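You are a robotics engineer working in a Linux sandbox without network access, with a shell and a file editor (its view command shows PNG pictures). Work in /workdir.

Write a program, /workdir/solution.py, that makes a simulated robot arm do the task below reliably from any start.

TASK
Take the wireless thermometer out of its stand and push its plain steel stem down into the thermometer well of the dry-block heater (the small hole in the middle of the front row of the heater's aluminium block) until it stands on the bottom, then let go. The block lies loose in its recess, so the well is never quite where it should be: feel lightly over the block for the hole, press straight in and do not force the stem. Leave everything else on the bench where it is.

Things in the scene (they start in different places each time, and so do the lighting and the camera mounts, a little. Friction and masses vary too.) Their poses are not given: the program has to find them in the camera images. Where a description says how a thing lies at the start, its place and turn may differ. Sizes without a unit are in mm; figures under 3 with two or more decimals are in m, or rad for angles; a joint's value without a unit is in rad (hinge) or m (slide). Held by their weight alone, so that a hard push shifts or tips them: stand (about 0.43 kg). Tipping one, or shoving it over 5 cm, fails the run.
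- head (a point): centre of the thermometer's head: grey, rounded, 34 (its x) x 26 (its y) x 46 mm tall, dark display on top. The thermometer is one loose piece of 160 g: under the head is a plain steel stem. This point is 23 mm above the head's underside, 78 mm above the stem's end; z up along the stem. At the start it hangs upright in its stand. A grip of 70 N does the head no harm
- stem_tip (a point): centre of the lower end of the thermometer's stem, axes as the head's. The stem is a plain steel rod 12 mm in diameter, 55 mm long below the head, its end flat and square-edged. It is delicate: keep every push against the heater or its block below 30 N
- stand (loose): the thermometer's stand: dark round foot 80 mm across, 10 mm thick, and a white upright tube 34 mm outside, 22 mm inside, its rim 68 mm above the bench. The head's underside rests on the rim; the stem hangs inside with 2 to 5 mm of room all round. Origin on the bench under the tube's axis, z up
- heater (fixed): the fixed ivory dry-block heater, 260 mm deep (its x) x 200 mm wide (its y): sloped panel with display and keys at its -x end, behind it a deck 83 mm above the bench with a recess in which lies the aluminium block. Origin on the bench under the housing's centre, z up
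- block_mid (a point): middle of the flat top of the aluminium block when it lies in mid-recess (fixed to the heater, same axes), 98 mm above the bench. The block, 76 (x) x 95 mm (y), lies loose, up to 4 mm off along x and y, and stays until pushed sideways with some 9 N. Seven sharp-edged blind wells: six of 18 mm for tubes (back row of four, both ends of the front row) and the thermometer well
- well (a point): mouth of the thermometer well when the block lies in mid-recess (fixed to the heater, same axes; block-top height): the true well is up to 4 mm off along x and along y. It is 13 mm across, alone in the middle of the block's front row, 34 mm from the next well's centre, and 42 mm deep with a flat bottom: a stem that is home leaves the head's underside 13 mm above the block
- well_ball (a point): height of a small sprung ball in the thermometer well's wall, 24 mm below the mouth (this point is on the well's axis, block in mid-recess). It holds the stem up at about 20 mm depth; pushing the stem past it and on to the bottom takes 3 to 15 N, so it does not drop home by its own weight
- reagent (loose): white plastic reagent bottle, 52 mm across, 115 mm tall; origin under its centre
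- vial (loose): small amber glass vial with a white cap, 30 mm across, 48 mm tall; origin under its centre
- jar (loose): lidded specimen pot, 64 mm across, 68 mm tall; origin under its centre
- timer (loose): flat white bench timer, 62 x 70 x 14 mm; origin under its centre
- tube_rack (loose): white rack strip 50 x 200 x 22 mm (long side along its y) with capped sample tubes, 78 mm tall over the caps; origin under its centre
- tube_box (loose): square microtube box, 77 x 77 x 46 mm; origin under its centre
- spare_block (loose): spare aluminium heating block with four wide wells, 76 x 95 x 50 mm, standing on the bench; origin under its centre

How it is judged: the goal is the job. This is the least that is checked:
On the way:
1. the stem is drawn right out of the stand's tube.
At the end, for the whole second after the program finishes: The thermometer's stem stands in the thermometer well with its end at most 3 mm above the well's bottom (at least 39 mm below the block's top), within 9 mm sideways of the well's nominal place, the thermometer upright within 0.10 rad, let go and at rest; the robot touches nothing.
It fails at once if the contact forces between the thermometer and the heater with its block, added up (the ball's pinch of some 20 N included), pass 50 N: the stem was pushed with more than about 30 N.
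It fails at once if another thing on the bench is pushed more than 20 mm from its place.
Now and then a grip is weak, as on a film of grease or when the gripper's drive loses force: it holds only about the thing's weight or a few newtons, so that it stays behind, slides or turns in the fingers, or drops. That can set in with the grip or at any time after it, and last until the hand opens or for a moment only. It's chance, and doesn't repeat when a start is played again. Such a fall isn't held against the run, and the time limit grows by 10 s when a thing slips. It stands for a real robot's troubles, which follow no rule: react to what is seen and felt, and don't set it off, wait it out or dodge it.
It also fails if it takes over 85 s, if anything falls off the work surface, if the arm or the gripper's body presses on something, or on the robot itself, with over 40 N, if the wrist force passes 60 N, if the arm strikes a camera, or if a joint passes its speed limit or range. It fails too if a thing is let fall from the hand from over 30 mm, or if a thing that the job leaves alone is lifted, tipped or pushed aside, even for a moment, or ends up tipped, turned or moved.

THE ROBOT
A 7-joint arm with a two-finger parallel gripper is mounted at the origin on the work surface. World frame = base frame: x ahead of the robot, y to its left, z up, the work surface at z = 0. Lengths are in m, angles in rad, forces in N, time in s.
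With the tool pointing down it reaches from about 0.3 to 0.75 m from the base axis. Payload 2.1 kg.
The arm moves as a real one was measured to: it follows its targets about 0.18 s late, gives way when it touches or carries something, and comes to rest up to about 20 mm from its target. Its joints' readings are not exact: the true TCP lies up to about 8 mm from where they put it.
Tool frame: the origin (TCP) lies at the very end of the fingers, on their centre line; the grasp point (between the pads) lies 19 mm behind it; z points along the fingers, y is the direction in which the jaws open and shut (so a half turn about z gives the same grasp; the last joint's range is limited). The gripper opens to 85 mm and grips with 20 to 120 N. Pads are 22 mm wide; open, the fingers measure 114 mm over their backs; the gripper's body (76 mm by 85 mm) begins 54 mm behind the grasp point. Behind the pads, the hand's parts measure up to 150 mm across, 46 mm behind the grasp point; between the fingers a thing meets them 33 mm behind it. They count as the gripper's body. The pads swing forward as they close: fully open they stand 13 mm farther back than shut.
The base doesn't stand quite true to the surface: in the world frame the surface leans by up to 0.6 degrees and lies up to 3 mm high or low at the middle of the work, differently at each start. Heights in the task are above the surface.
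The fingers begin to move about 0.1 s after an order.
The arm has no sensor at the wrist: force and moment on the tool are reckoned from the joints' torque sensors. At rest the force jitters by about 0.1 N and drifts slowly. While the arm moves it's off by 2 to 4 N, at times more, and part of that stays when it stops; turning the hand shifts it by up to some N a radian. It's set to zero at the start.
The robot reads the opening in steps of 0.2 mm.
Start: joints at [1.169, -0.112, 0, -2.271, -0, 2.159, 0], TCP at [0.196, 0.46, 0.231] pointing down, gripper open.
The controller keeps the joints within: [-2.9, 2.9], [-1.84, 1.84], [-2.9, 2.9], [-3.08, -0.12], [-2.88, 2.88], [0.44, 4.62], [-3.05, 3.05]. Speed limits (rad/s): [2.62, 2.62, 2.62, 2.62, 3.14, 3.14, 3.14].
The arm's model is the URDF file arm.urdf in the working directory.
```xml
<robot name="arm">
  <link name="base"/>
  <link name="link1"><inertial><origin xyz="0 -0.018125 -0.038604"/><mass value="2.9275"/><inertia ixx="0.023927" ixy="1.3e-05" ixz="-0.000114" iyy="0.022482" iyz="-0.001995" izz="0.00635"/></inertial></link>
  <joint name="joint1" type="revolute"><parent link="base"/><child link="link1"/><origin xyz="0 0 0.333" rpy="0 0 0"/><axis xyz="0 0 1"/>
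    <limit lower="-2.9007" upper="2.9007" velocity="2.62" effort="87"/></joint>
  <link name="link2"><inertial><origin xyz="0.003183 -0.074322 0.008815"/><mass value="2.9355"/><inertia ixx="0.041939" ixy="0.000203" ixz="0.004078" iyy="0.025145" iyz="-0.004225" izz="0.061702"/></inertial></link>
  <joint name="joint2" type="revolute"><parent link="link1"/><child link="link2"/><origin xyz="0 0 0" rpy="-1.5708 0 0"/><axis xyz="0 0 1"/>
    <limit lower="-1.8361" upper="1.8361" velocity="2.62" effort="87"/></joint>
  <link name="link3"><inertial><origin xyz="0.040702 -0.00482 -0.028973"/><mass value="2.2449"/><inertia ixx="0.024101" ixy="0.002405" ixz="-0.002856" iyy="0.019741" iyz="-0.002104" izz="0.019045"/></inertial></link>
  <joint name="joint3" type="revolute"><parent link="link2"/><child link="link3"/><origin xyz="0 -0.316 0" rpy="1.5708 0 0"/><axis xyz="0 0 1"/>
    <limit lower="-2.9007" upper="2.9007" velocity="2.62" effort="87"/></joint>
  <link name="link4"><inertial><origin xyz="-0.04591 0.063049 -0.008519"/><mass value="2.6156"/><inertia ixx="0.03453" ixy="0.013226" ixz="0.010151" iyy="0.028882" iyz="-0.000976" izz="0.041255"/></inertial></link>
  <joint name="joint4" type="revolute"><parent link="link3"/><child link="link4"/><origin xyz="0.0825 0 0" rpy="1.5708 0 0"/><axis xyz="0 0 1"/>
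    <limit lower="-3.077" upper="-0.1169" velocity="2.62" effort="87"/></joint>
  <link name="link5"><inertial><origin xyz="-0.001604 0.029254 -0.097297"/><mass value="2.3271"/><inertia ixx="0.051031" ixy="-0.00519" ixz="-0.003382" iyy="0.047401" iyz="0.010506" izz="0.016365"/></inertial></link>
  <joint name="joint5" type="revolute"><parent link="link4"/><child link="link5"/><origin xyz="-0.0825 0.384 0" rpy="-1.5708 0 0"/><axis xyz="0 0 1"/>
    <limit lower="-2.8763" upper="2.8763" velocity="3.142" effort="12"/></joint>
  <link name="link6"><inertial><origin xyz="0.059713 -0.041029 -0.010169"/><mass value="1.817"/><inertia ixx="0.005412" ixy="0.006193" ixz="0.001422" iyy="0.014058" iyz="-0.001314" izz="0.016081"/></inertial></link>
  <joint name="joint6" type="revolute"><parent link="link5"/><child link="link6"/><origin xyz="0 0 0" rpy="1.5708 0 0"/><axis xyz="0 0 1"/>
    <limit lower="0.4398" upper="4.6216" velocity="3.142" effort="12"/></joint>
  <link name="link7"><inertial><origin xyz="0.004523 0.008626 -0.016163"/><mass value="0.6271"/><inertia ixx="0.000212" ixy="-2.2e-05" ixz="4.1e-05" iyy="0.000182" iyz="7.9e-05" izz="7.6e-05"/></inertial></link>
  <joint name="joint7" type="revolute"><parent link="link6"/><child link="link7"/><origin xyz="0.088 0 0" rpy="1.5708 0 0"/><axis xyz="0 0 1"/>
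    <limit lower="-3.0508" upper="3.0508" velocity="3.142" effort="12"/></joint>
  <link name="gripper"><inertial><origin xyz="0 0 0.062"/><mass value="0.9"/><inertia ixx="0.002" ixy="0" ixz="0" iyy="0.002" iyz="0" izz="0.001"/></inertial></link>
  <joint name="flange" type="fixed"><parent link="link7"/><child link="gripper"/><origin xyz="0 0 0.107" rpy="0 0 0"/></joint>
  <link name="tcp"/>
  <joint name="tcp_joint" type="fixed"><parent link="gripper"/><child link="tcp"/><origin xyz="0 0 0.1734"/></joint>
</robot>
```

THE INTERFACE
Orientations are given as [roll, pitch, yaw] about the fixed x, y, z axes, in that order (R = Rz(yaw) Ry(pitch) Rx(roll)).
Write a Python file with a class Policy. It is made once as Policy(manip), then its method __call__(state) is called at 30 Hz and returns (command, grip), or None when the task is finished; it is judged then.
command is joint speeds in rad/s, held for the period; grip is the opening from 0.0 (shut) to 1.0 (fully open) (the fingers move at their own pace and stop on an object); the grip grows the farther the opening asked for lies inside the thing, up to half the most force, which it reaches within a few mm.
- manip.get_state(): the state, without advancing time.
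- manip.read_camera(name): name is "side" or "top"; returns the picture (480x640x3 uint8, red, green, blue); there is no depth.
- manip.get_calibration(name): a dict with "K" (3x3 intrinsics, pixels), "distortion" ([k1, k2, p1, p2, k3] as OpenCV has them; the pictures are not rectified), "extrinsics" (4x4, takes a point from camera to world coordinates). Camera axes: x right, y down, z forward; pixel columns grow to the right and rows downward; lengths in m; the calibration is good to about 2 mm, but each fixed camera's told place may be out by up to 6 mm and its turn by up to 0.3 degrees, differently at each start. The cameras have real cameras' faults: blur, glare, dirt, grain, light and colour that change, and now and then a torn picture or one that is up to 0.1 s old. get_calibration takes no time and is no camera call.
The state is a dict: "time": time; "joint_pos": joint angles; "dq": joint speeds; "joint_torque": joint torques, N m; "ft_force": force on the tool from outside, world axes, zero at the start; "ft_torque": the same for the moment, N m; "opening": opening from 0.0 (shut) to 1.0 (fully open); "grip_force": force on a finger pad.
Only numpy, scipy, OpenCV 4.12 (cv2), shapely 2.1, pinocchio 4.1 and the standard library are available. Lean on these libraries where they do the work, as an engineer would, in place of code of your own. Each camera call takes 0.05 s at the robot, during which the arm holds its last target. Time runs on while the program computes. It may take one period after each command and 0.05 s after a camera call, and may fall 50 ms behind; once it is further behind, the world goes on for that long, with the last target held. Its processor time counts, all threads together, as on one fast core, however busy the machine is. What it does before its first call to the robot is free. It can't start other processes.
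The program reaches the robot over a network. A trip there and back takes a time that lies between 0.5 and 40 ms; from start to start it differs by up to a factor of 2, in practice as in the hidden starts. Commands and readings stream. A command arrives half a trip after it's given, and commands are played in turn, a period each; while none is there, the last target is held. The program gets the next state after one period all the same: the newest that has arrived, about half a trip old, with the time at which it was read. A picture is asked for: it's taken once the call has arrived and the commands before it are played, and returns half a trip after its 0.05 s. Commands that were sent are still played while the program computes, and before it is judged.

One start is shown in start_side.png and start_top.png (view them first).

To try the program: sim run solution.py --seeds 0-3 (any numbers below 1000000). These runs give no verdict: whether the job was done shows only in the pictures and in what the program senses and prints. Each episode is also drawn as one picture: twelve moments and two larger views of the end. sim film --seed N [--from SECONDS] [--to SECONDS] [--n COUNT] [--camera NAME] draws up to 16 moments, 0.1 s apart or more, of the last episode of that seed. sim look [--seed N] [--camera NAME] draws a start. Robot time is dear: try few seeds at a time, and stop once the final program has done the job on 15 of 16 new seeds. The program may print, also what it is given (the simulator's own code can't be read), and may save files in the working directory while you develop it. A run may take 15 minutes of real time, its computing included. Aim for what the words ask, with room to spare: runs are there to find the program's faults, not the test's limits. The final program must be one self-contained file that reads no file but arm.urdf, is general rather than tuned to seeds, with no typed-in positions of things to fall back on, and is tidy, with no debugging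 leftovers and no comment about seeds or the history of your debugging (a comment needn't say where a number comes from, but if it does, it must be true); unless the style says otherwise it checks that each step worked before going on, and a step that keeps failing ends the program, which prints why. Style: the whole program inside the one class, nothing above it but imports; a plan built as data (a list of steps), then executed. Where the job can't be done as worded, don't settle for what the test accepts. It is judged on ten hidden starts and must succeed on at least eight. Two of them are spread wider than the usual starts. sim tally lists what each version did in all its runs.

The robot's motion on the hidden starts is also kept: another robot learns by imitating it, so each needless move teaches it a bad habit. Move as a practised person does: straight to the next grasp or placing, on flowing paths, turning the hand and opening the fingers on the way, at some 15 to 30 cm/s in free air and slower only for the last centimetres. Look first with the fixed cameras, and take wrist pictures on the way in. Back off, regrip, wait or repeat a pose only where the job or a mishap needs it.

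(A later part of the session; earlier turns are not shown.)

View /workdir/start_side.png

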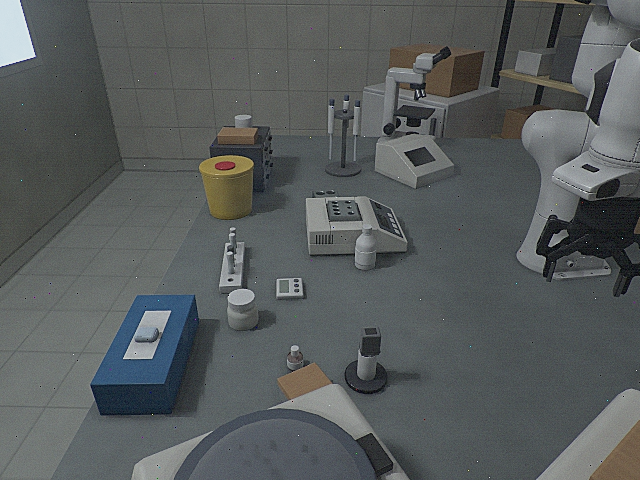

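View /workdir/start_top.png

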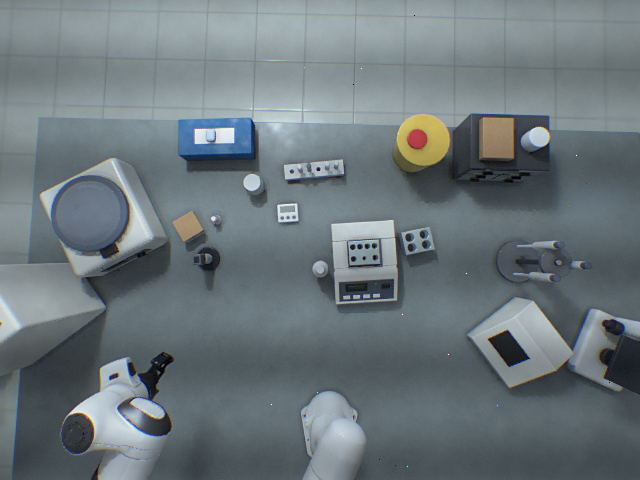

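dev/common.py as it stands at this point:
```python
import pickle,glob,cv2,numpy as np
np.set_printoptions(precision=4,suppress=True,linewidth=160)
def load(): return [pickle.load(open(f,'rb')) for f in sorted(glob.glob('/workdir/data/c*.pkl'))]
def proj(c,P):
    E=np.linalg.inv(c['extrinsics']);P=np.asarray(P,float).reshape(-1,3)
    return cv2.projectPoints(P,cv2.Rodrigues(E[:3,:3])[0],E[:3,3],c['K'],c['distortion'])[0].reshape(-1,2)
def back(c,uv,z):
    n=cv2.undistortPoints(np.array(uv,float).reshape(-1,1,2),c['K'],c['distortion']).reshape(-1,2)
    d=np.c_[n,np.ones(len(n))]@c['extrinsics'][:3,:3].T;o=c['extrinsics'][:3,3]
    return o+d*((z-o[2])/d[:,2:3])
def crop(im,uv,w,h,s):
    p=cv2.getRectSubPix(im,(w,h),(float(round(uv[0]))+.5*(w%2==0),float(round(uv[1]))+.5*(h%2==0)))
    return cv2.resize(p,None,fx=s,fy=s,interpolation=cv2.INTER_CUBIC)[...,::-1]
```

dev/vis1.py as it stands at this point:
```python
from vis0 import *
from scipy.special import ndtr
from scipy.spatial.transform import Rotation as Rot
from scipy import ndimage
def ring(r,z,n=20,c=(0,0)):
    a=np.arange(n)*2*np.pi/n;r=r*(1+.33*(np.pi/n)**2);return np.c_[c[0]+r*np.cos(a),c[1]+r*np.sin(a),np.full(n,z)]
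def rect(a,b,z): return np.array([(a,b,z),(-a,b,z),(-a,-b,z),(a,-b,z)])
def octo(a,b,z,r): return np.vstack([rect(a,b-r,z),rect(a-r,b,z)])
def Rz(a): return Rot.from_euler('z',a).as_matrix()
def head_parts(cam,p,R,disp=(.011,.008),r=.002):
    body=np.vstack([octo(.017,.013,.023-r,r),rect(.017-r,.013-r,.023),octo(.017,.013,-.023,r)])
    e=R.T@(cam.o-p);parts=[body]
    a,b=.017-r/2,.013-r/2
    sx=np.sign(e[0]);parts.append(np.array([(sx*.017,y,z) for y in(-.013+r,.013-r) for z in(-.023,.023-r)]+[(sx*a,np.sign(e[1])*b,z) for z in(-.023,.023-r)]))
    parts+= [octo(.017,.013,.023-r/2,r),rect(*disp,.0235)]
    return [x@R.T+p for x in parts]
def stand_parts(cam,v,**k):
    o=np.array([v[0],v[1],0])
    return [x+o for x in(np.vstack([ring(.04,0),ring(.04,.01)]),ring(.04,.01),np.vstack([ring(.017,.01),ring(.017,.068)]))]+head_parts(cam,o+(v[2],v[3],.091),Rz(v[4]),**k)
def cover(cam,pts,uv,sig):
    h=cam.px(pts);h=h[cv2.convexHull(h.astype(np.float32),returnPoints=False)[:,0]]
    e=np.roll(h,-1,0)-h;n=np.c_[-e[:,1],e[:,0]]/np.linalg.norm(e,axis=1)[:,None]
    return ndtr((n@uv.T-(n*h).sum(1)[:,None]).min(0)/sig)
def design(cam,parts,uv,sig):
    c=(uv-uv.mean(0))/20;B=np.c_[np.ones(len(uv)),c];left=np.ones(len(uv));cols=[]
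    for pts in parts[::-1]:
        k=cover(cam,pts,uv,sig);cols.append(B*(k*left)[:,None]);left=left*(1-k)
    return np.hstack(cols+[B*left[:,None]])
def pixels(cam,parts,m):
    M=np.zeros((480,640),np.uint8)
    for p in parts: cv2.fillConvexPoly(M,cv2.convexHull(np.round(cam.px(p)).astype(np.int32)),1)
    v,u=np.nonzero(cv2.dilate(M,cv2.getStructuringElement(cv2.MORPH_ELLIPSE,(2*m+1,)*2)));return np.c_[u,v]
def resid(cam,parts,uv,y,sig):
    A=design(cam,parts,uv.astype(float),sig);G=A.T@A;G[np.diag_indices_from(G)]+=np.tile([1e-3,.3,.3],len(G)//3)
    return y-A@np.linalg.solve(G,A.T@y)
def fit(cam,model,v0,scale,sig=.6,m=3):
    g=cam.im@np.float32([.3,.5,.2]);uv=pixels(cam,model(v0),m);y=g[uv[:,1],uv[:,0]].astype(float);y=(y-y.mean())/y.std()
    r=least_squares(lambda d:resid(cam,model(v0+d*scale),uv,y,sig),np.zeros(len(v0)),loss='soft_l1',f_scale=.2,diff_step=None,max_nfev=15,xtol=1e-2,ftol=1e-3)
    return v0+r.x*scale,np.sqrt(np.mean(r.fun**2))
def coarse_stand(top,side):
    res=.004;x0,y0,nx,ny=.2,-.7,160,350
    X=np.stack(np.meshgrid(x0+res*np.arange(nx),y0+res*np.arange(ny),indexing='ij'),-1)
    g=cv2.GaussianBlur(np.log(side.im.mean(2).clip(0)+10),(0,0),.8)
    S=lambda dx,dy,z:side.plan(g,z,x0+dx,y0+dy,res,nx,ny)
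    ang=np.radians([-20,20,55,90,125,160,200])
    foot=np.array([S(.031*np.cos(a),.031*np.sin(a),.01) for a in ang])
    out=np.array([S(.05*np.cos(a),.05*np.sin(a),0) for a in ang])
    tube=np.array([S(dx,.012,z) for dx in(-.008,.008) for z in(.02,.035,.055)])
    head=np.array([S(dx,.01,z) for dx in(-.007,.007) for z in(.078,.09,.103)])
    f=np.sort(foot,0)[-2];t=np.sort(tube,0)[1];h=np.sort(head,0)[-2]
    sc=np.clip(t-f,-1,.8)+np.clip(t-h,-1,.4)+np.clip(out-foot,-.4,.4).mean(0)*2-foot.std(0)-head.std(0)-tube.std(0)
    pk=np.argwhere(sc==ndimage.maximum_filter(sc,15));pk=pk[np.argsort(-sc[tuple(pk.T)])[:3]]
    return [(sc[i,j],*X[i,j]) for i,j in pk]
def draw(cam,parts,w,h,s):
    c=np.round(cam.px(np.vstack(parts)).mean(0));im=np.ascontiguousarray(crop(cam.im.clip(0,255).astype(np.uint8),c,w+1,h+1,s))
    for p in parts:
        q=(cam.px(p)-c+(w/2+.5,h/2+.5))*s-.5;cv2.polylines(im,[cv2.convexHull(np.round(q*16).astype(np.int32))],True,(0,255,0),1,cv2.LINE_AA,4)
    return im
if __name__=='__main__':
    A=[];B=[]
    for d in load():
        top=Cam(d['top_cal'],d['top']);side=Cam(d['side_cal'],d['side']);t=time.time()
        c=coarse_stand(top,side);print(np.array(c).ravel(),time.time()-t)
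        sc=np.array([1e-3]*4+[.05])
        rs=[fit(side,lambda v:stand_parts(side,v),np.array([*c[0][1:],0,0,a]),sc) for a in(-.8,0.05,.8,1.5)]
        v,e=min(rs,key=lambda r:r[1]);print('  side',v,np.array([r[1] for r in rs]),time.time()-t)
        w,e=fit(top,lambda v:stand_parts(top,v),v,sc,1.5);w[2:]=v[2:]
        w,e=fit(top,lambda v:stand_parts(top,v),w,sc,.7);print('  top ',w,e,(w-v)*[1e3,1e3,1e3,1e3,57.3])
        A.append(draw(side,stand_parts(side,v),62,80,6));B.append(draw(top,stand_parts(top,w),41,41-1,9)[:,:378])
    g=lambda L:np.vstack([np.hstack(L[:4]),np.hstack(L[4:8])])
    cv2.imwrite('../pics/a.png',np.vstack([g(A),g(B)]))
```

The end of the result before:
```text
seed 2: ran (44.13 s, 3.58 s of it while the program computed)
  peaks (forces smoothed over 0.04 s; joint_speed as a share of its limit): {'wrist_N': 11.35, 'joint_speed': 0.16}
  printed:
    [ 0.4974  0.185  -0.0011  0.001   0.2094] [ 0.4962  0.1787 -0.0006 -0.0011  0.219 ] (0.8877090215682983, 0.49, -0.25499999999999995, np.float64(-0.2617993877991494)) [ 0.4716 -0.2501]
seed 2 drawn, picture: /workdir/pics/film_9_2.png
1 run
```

```bash
cd /workdir/dev; cat > plot.py <<'E'
import cv2,numpy as np
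COL=[(0,0,220),(0,160,0),(220,0,0),(0,150,200),(200,0,200),(150,150,0),(0,0,0)]
def plot(t,panels,fn,tags=None,W=1500,H=230):
    out=[]
    for name,Y in panels:
        Y=np.asarray(Y,float).reshape(len(t),-1);im=np.full((H,W,3),255,np.uint8);lo,hi=np.nanmin(Y),np.nanmax(Y)+1e-9
        X=lambda x:50+(x-t[0])/(t[-1]-t[0])*(W-60);Yp=lambda y:H-15-(y-lo)/(hi-lo)*(H-30)
        st=10**np.floor(np.log10((hi-lo)/2.5));st*=2 if (hi-lo)/st>12 else 1
        for y in np.arange(np.ceil(lo/st)*st,hi,st):
            cv2.line(im,(50,int(Yp(y))),(W,int(Yp(y))),(225,)*3);cv2.putText(im,'%.4g'%round(y,6),(2,int(Yp(y))+4),0,.38,(0,0,0))
        for x in np.arange(np.ceil(t[0]),t[-1]):
            cv2.line(im,(int(X(x)),0),(int(X(x)),H),(235,)*3);cv2.putText(im,'%d'%x,(int(X(x)),H-2),0,.35,(0,0,0))
        if tags is not None:
            for i in range(1,len(t)):
                if tags[i]!=tags[i-1]: cv2.line(im,(int(X(t[i])),0),(int(X(t[i])),H),(150,)*3);cv2.putText(im,tags[i][:9],(int(X(t[i])),24),0,.4,(90,90,90))
        for k in range(Y.shape[1]): cv2.polylines(im,[np.c_[X(t)*16,Yp(Y[:,k])*16].astype(np.int32)],False,COL[k%7],1,cv2.LINE_AA,4)
        cv2.putText(im,name,(60,12),0,.45,(0,0,0));out.append(im)
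    cv2.imwrite(fn,np.vstack(out))
E
cat > a1.py <<'E'
from common import *
from plot import plot
import pinocchio as pin
M=pin.buildModelFromUrdf('../arm.urdf');D=M.createData();f=M.getFrameId('tcp')
def fk(q):
    pin.framesForwardKinematics(M,D,q);T=D.oMf[f];return T.translation.copy(),T.rotation.copy()
def Jac(q): return pin.computeFrameJacobian(M,D,q,f,pin.LOCAL_WORLD_ALIGNED).copy()
if __name__=='__main__':
  L,P=pickle.load(open('../logs/e1.pkl','rb'));L=L[1:]
  g=lambda k:np.array([l[k] for l in L]);t=g('time');q,qt,qr=g('joint_pos'),g('qt'),g('qr')
  X=lambda Q:np.array([fk(x)[0] for x in Q])*1e3
  tau=g('joint_torque')-np.array([pin.computeGeneralizedGravity(M,D,x).copy() for x in q])
  plot(t,[('x-xr',np.clip(X(q)-X(qr),-20,20)),('xt-x',np.clip(X(qt)-X(q),-25,25)),('qt-q mrad',np.clip((qt-q)*1e3,-40,40)),('F',g('ft_force')),('T',g('ft_torque')),('tau-g',tau),('open,gf',np.c_[g('opening')*85,g('grip_force')])],'../pics/a.png',g('tag'))
  cal=P[0][0];A=[];B=[]
  for p in P[1:]:
    x=fk(p['q'])[0];print(p['tag'],x)
    A.append(crop(p['side'],proj(cal['side'],x)[0],76,100,5));B.append(crop(p['top'],proj(cal['top'],x)[0],127,100,3)[:,:380])
  A.append(A[0]*0);B.append(B[0]*0)
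  G=lambda L:np.vstack([np.hstack(L[:4]),np.hstack(L[4:8])])
  cv2.imwrite('../pics/b.png',np.vstack([G(A),G(B)]))
E
python3 a1.py
```

View /workdir/pics/a.png

View /workdir/pics/b.png

View /workdir/pics/film_9_2.png

```text
int [0.4963 0.1815 0.1499]
down [0.4957 0.1819 0.0813]
close [0.4956 0.181  0.0816]
lift [0.4911 0.1855 0.2141]
carry [ 0.4654 -0.2391  0.2135]
hover [ 0.473  -0.2519  0.1843]
touch [ 0.4918 -0.2534  0.1633]
```

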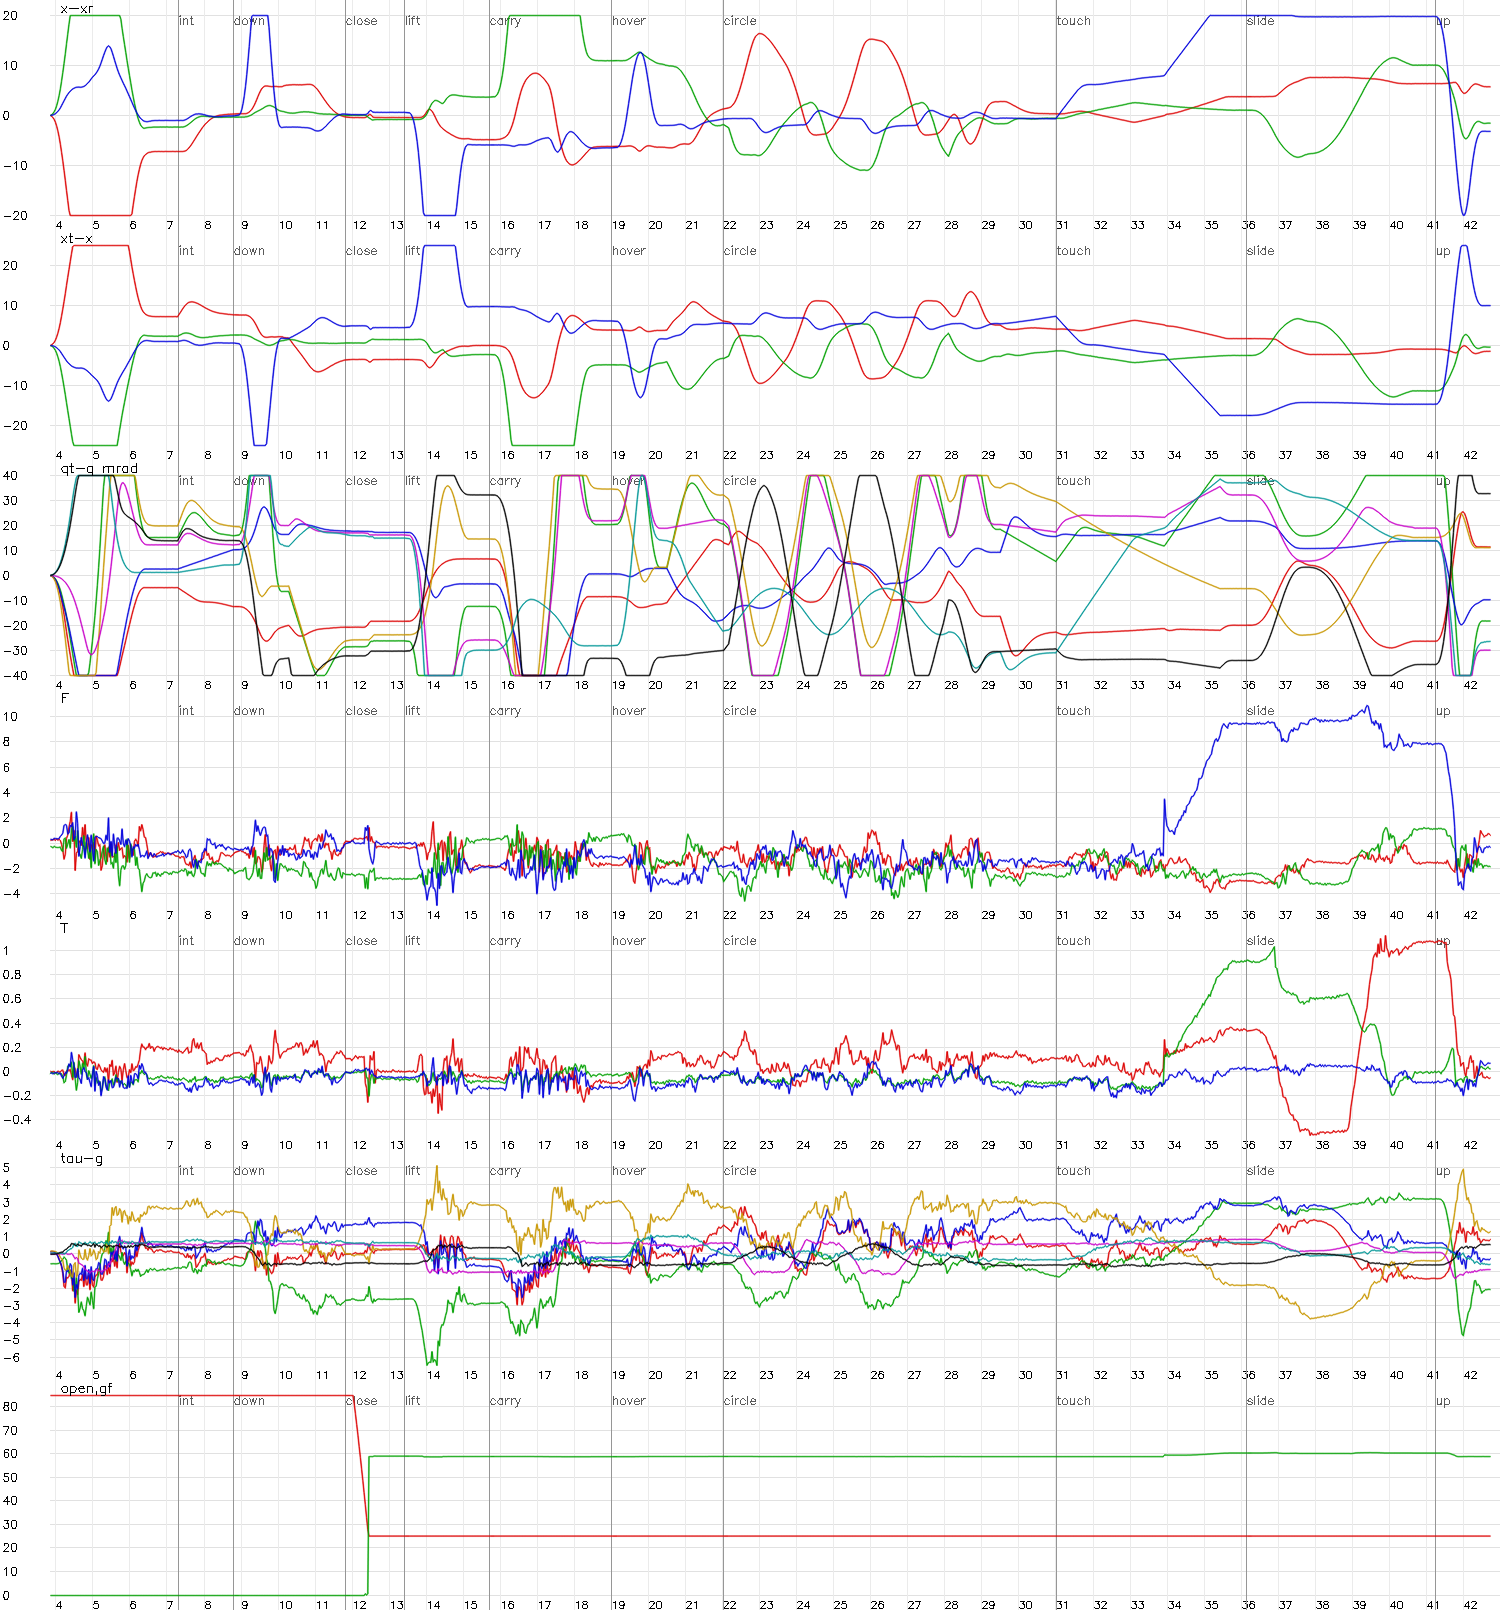

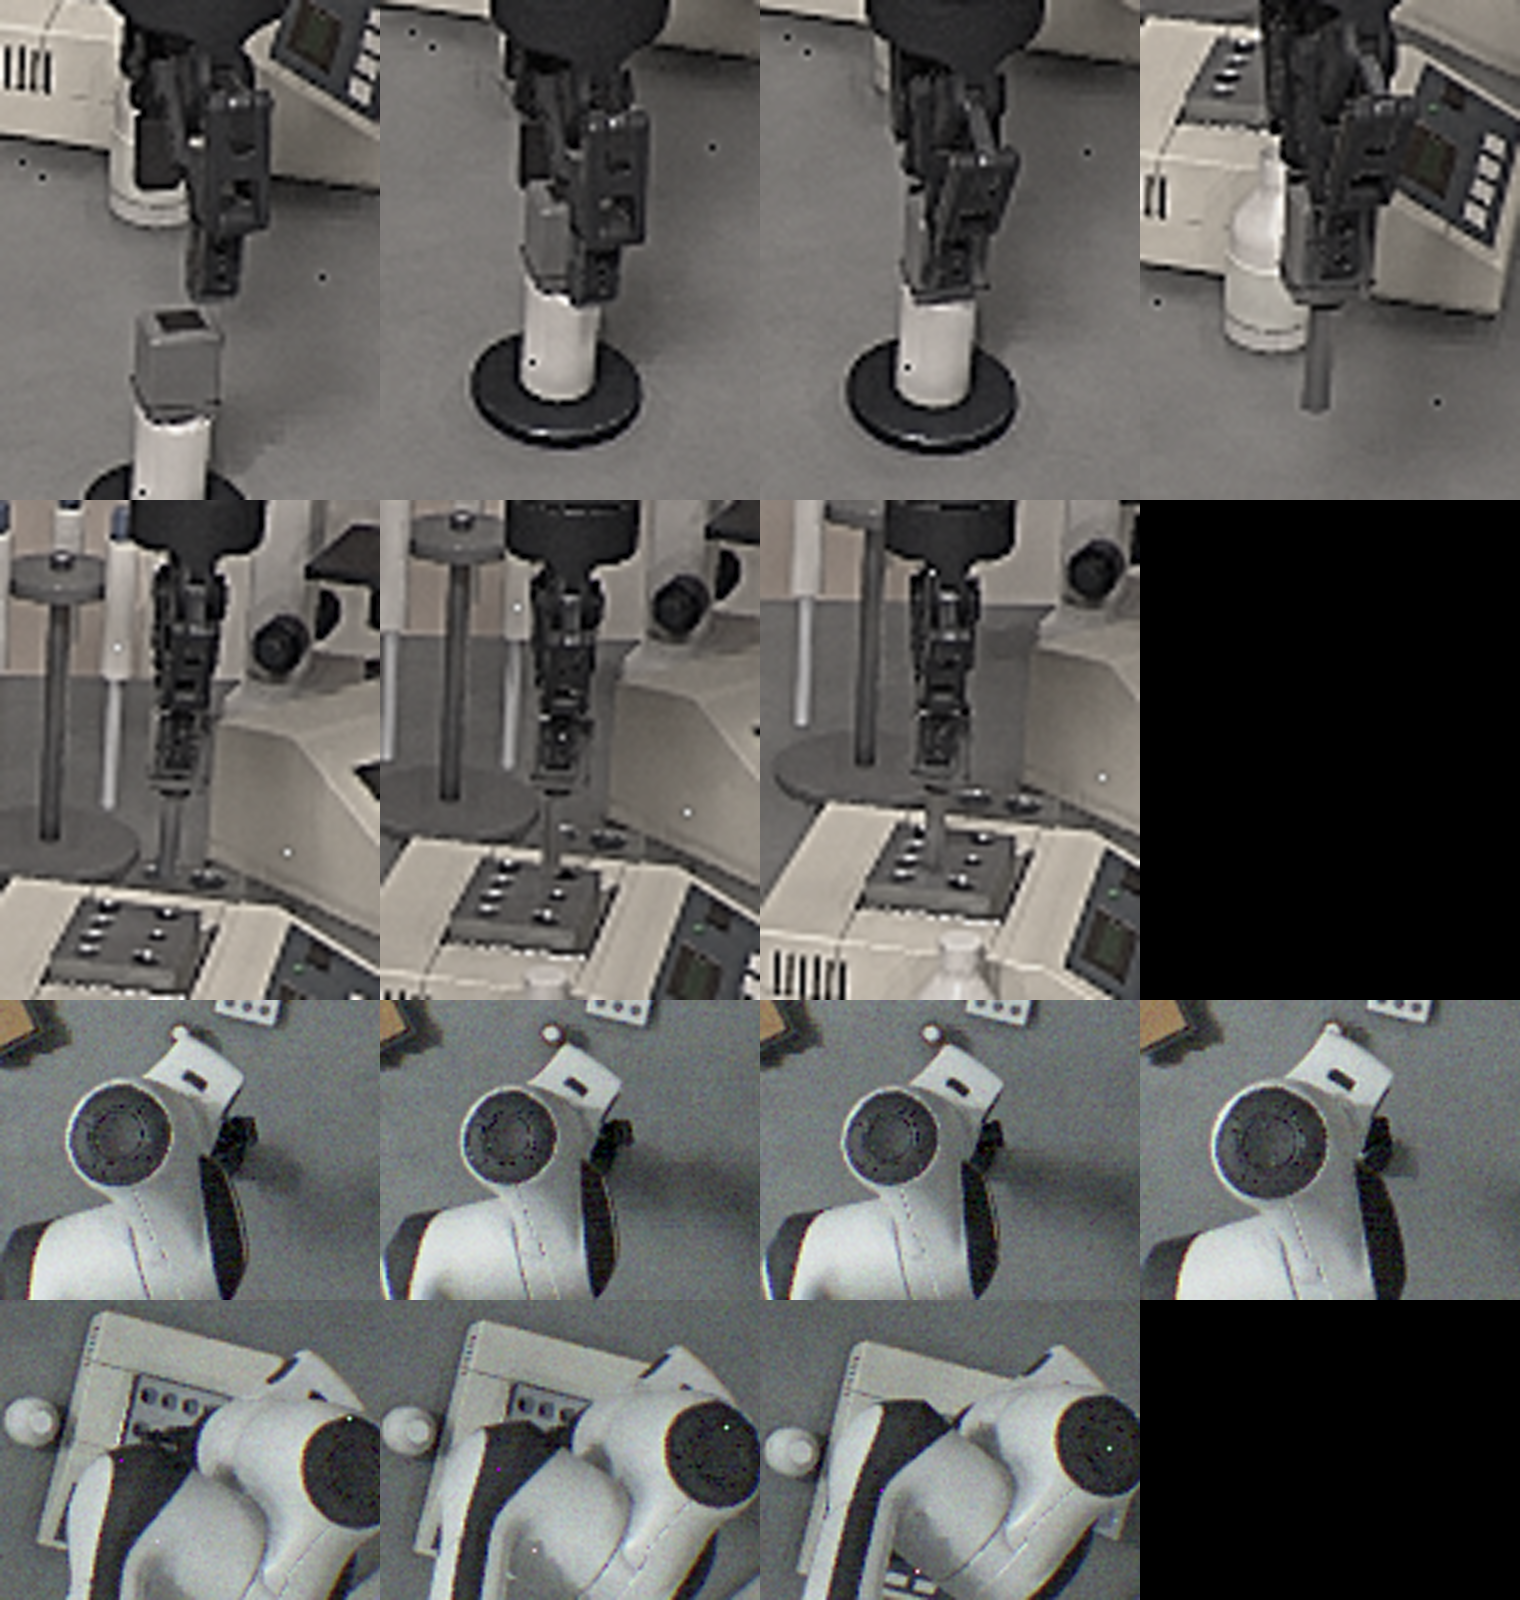

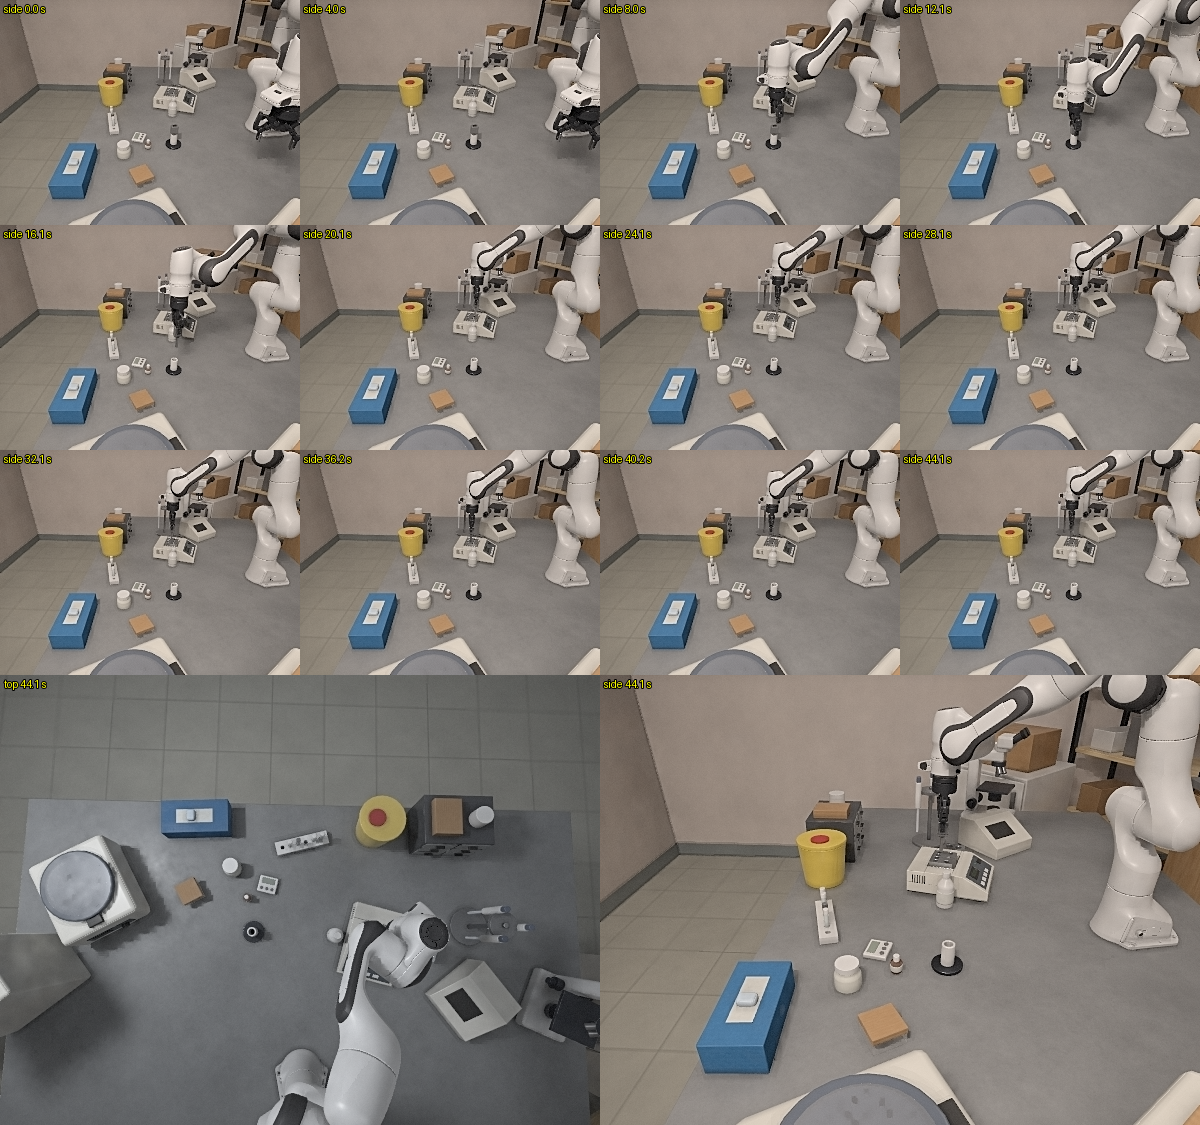

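```bash
cd /workdir/dev; cat > a2.py <<'E'
from a1 import *
from scipy.optimize import least_squares
L,P=pickle.load(open('../logs/e1.pkl','rb'));L=L[1:]
g=lambda k:np.array([l[k] for l in L]);t=g('time');q,qt,dq=g('joint_pos'),g('qt'),g('dq')
print(np.unique(np.round(np.diff(t),4),return_counts=True))
tau=g('joint_torque')-np.array([pin.computeGeneralizedGravity(M,D,x).copy() for x in q])
Js=np.array([Jac(x) for x in q])
def Jf(q): return pin.computeFrameJacobian(M,D,q,M.getFrameId('gripper'),pin.LOCAL_WORLD_ALIGNED).copy()
Jg=np.array([Jf(x) for x in q])
tags=g('tag');free=~np.isin(tags,['touch','slide','up']);held=np.cumsum(tags=='lift')>0
ddq=np.gradient(dq,axis=0)*30
Mq=np.array([pin.crba(M,D,x)@a for x,a in zip(q,ddq)])
for nm,JJ in(('tcp',Js),('flange',Jg)):
 for dl in (0,1,1.5,2,2.5,3,4):
  n=np.arange(len(t));qd=np.array([np.interp(n-dl,n,qt[:,j]) for j in range(7)]).T;e=qd-q
  cols=[]
  for v in(e,-dq):
    for j in range(7): c=np.zeros_like(q);c[:,j]=v[:,j];cols.append(c)
    for s in(slice(0,3),slice(3,6)): cols.append(np.einsum('nij,nik,nk->nj',JJ[:,s],JJ[:,s],v))
  for j in range(7): c=np.zeros_like(q);c[:,j]=1;cols.append(c)
  A=np.stack(cols,-1).reshape(-1,len(cols));x=np.linalg.lstsq(A,tau.ravel(),rcond=None)[0];r=(tau.ravel()-A@x).reshape(-1,7)
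  print(nm,dl,r.std(0).round(2),x[:18].round(1))
plot(t,[('j%d dq*300, qt-q'%(j+1),np.clip(np.c_[dq[:,j]*1000,(qt-q)[:,j]*1e3,tau[:,j]*20],-80,80)) for j in range(7)],'../pics/a.png',tags)
E
python3 a2.py
```

View /workdir/pics/a.png

```text
(array([0.0333, 0.0334, 0.1333, 0.1334, 0.1417]), array([761, 377,   2,   4,   1]))
tcp 0 [0.57 0.48 0.59 0.65 0.21 0.24 0.1 ] [ 28.4  35.8  53.2  26.1  28.9  22.7  10.8 284.2  10.9   5.2   5.8  10.7   7.    4.3   4.5   2.   48.6   2.2]
tcp 1 [0.54 0.39 0.55 0.57 0.18 0.25 0.08] [ 30.6  37.   57.7  26.5  30.8  23.9  10.7 305.   11.7   4.8   5.8  10.1   7.7   4.1   4.1   1.7  42.9   1.9]
tcp 1.5 [0.54 0.36 0.54 0.54 0.16 0.26 0.08] [ 31.3  37.6  59.2  26.8  31.5  24.4  10.7 312.2  12.    4.4   5.7   9.6   7.8   3.8   3.9   1.5  39.    1.8]
tcp 2 [0.53 0.35 0.54 0.52 0.16 0.26 0.07] [ 31.8  38.2  60.6  27.   32.   24.8  10.6 317.9  12.2   4.    5.6   8.9   8.    3.4   3.6   1.3  34.7   1.6]
tcp 2.5 [0.54 0.35 0.54 0.51 0.15 0.27 0.07] [ 32.1  38.8  61.4  27.2  32.3  25.   10.6 321.5  12.4   3.6   5.4   8.1   8.    3.    3.2   1.2  29.9   1.5]
tcp 3 [0.54 0.36 0.55 0.5  0.15 0.27 0.07] [ 32.1  39.3  62.   27.3  32.5  25.2  10.6 323.6  12.5   3.1   5.2   7.3   7.9   2.5   2.8   1.   24.8   1.3]
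tcp 4 [0.56 0.41 0.57 0.52 0.16 0.27 0.08] [ 31.8  40.2  62.5  27.4  32.5  25.3  10.6 324.   12.7   2.    4.4   5.3   7.4   1.3   2.    0.6  14.    0.9]
flange 0 [0.58 0.47 0.6  0.59 0.16 0.15 0.1 ] [ 24.3  27.9  51.4  30.1  31.5  21.5   8.2 323.   17.1   6.    5.6  11.9   7.6   4.2   3.5   1.7  52.    3.7]
flange 1 [0.53 0.37 0.54 0.51 0.13 0.13 0.08] [ 26.4  28.   56.6  29.7  33.5  22.7   7.8 352.3  18.7   5.5   5.7  11.3   7.6   4.1   3.2   1.4  46.8   3.4]
flange 1.5 [0.52 0.33 0.52 0.48 0.11 0.13 0.08] [ 27.   28.3  58.5  29.6  34.2  23.2   7.7 362.9  19.3   5.2   5.6  10.8   7.6   3.9   2.9   1.3  42.7   3.2]
flange 2 [0.51 0.31 0.5  0.47 0.1  0.12 0.07] [ 27.5  28.6  60.2  29.4  34.8  23.5   7.5 371.6  19.7   4.8   5.6  10.2   7.5   3.6   2.6   1.1  38.1   2.9]
flange 2.5 [0.5  0.31 0.5  0.46 0.1  0.12 0.07] [ 27.7  29.   61.3  29.3  35.2  23.8   7.5 377.2  20.1   4.4   5.5   9.4   7.3   3.2   2.3   1.   32.7   2.7]
flange 3 [0.5  0.32 0.5  0.46 0.1  0.12 0.07] [ 27.8  29.4  62.2  29.2  35.5  24.    7.4 381.   20.3   4.    5.4   8.6   7.1   2.8   1.9   0.9  26.9   2.4]
flange 4 [0.52 0.37 0.52 0.48 0.12 0.12 0.08] [ 27.5  30.2  63.1  29.   35.5  24.1   7.4 383.1  20.6   3.1   5.    6.7   6.3   1.7   1.2   0.6  14.4   1.7]
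```

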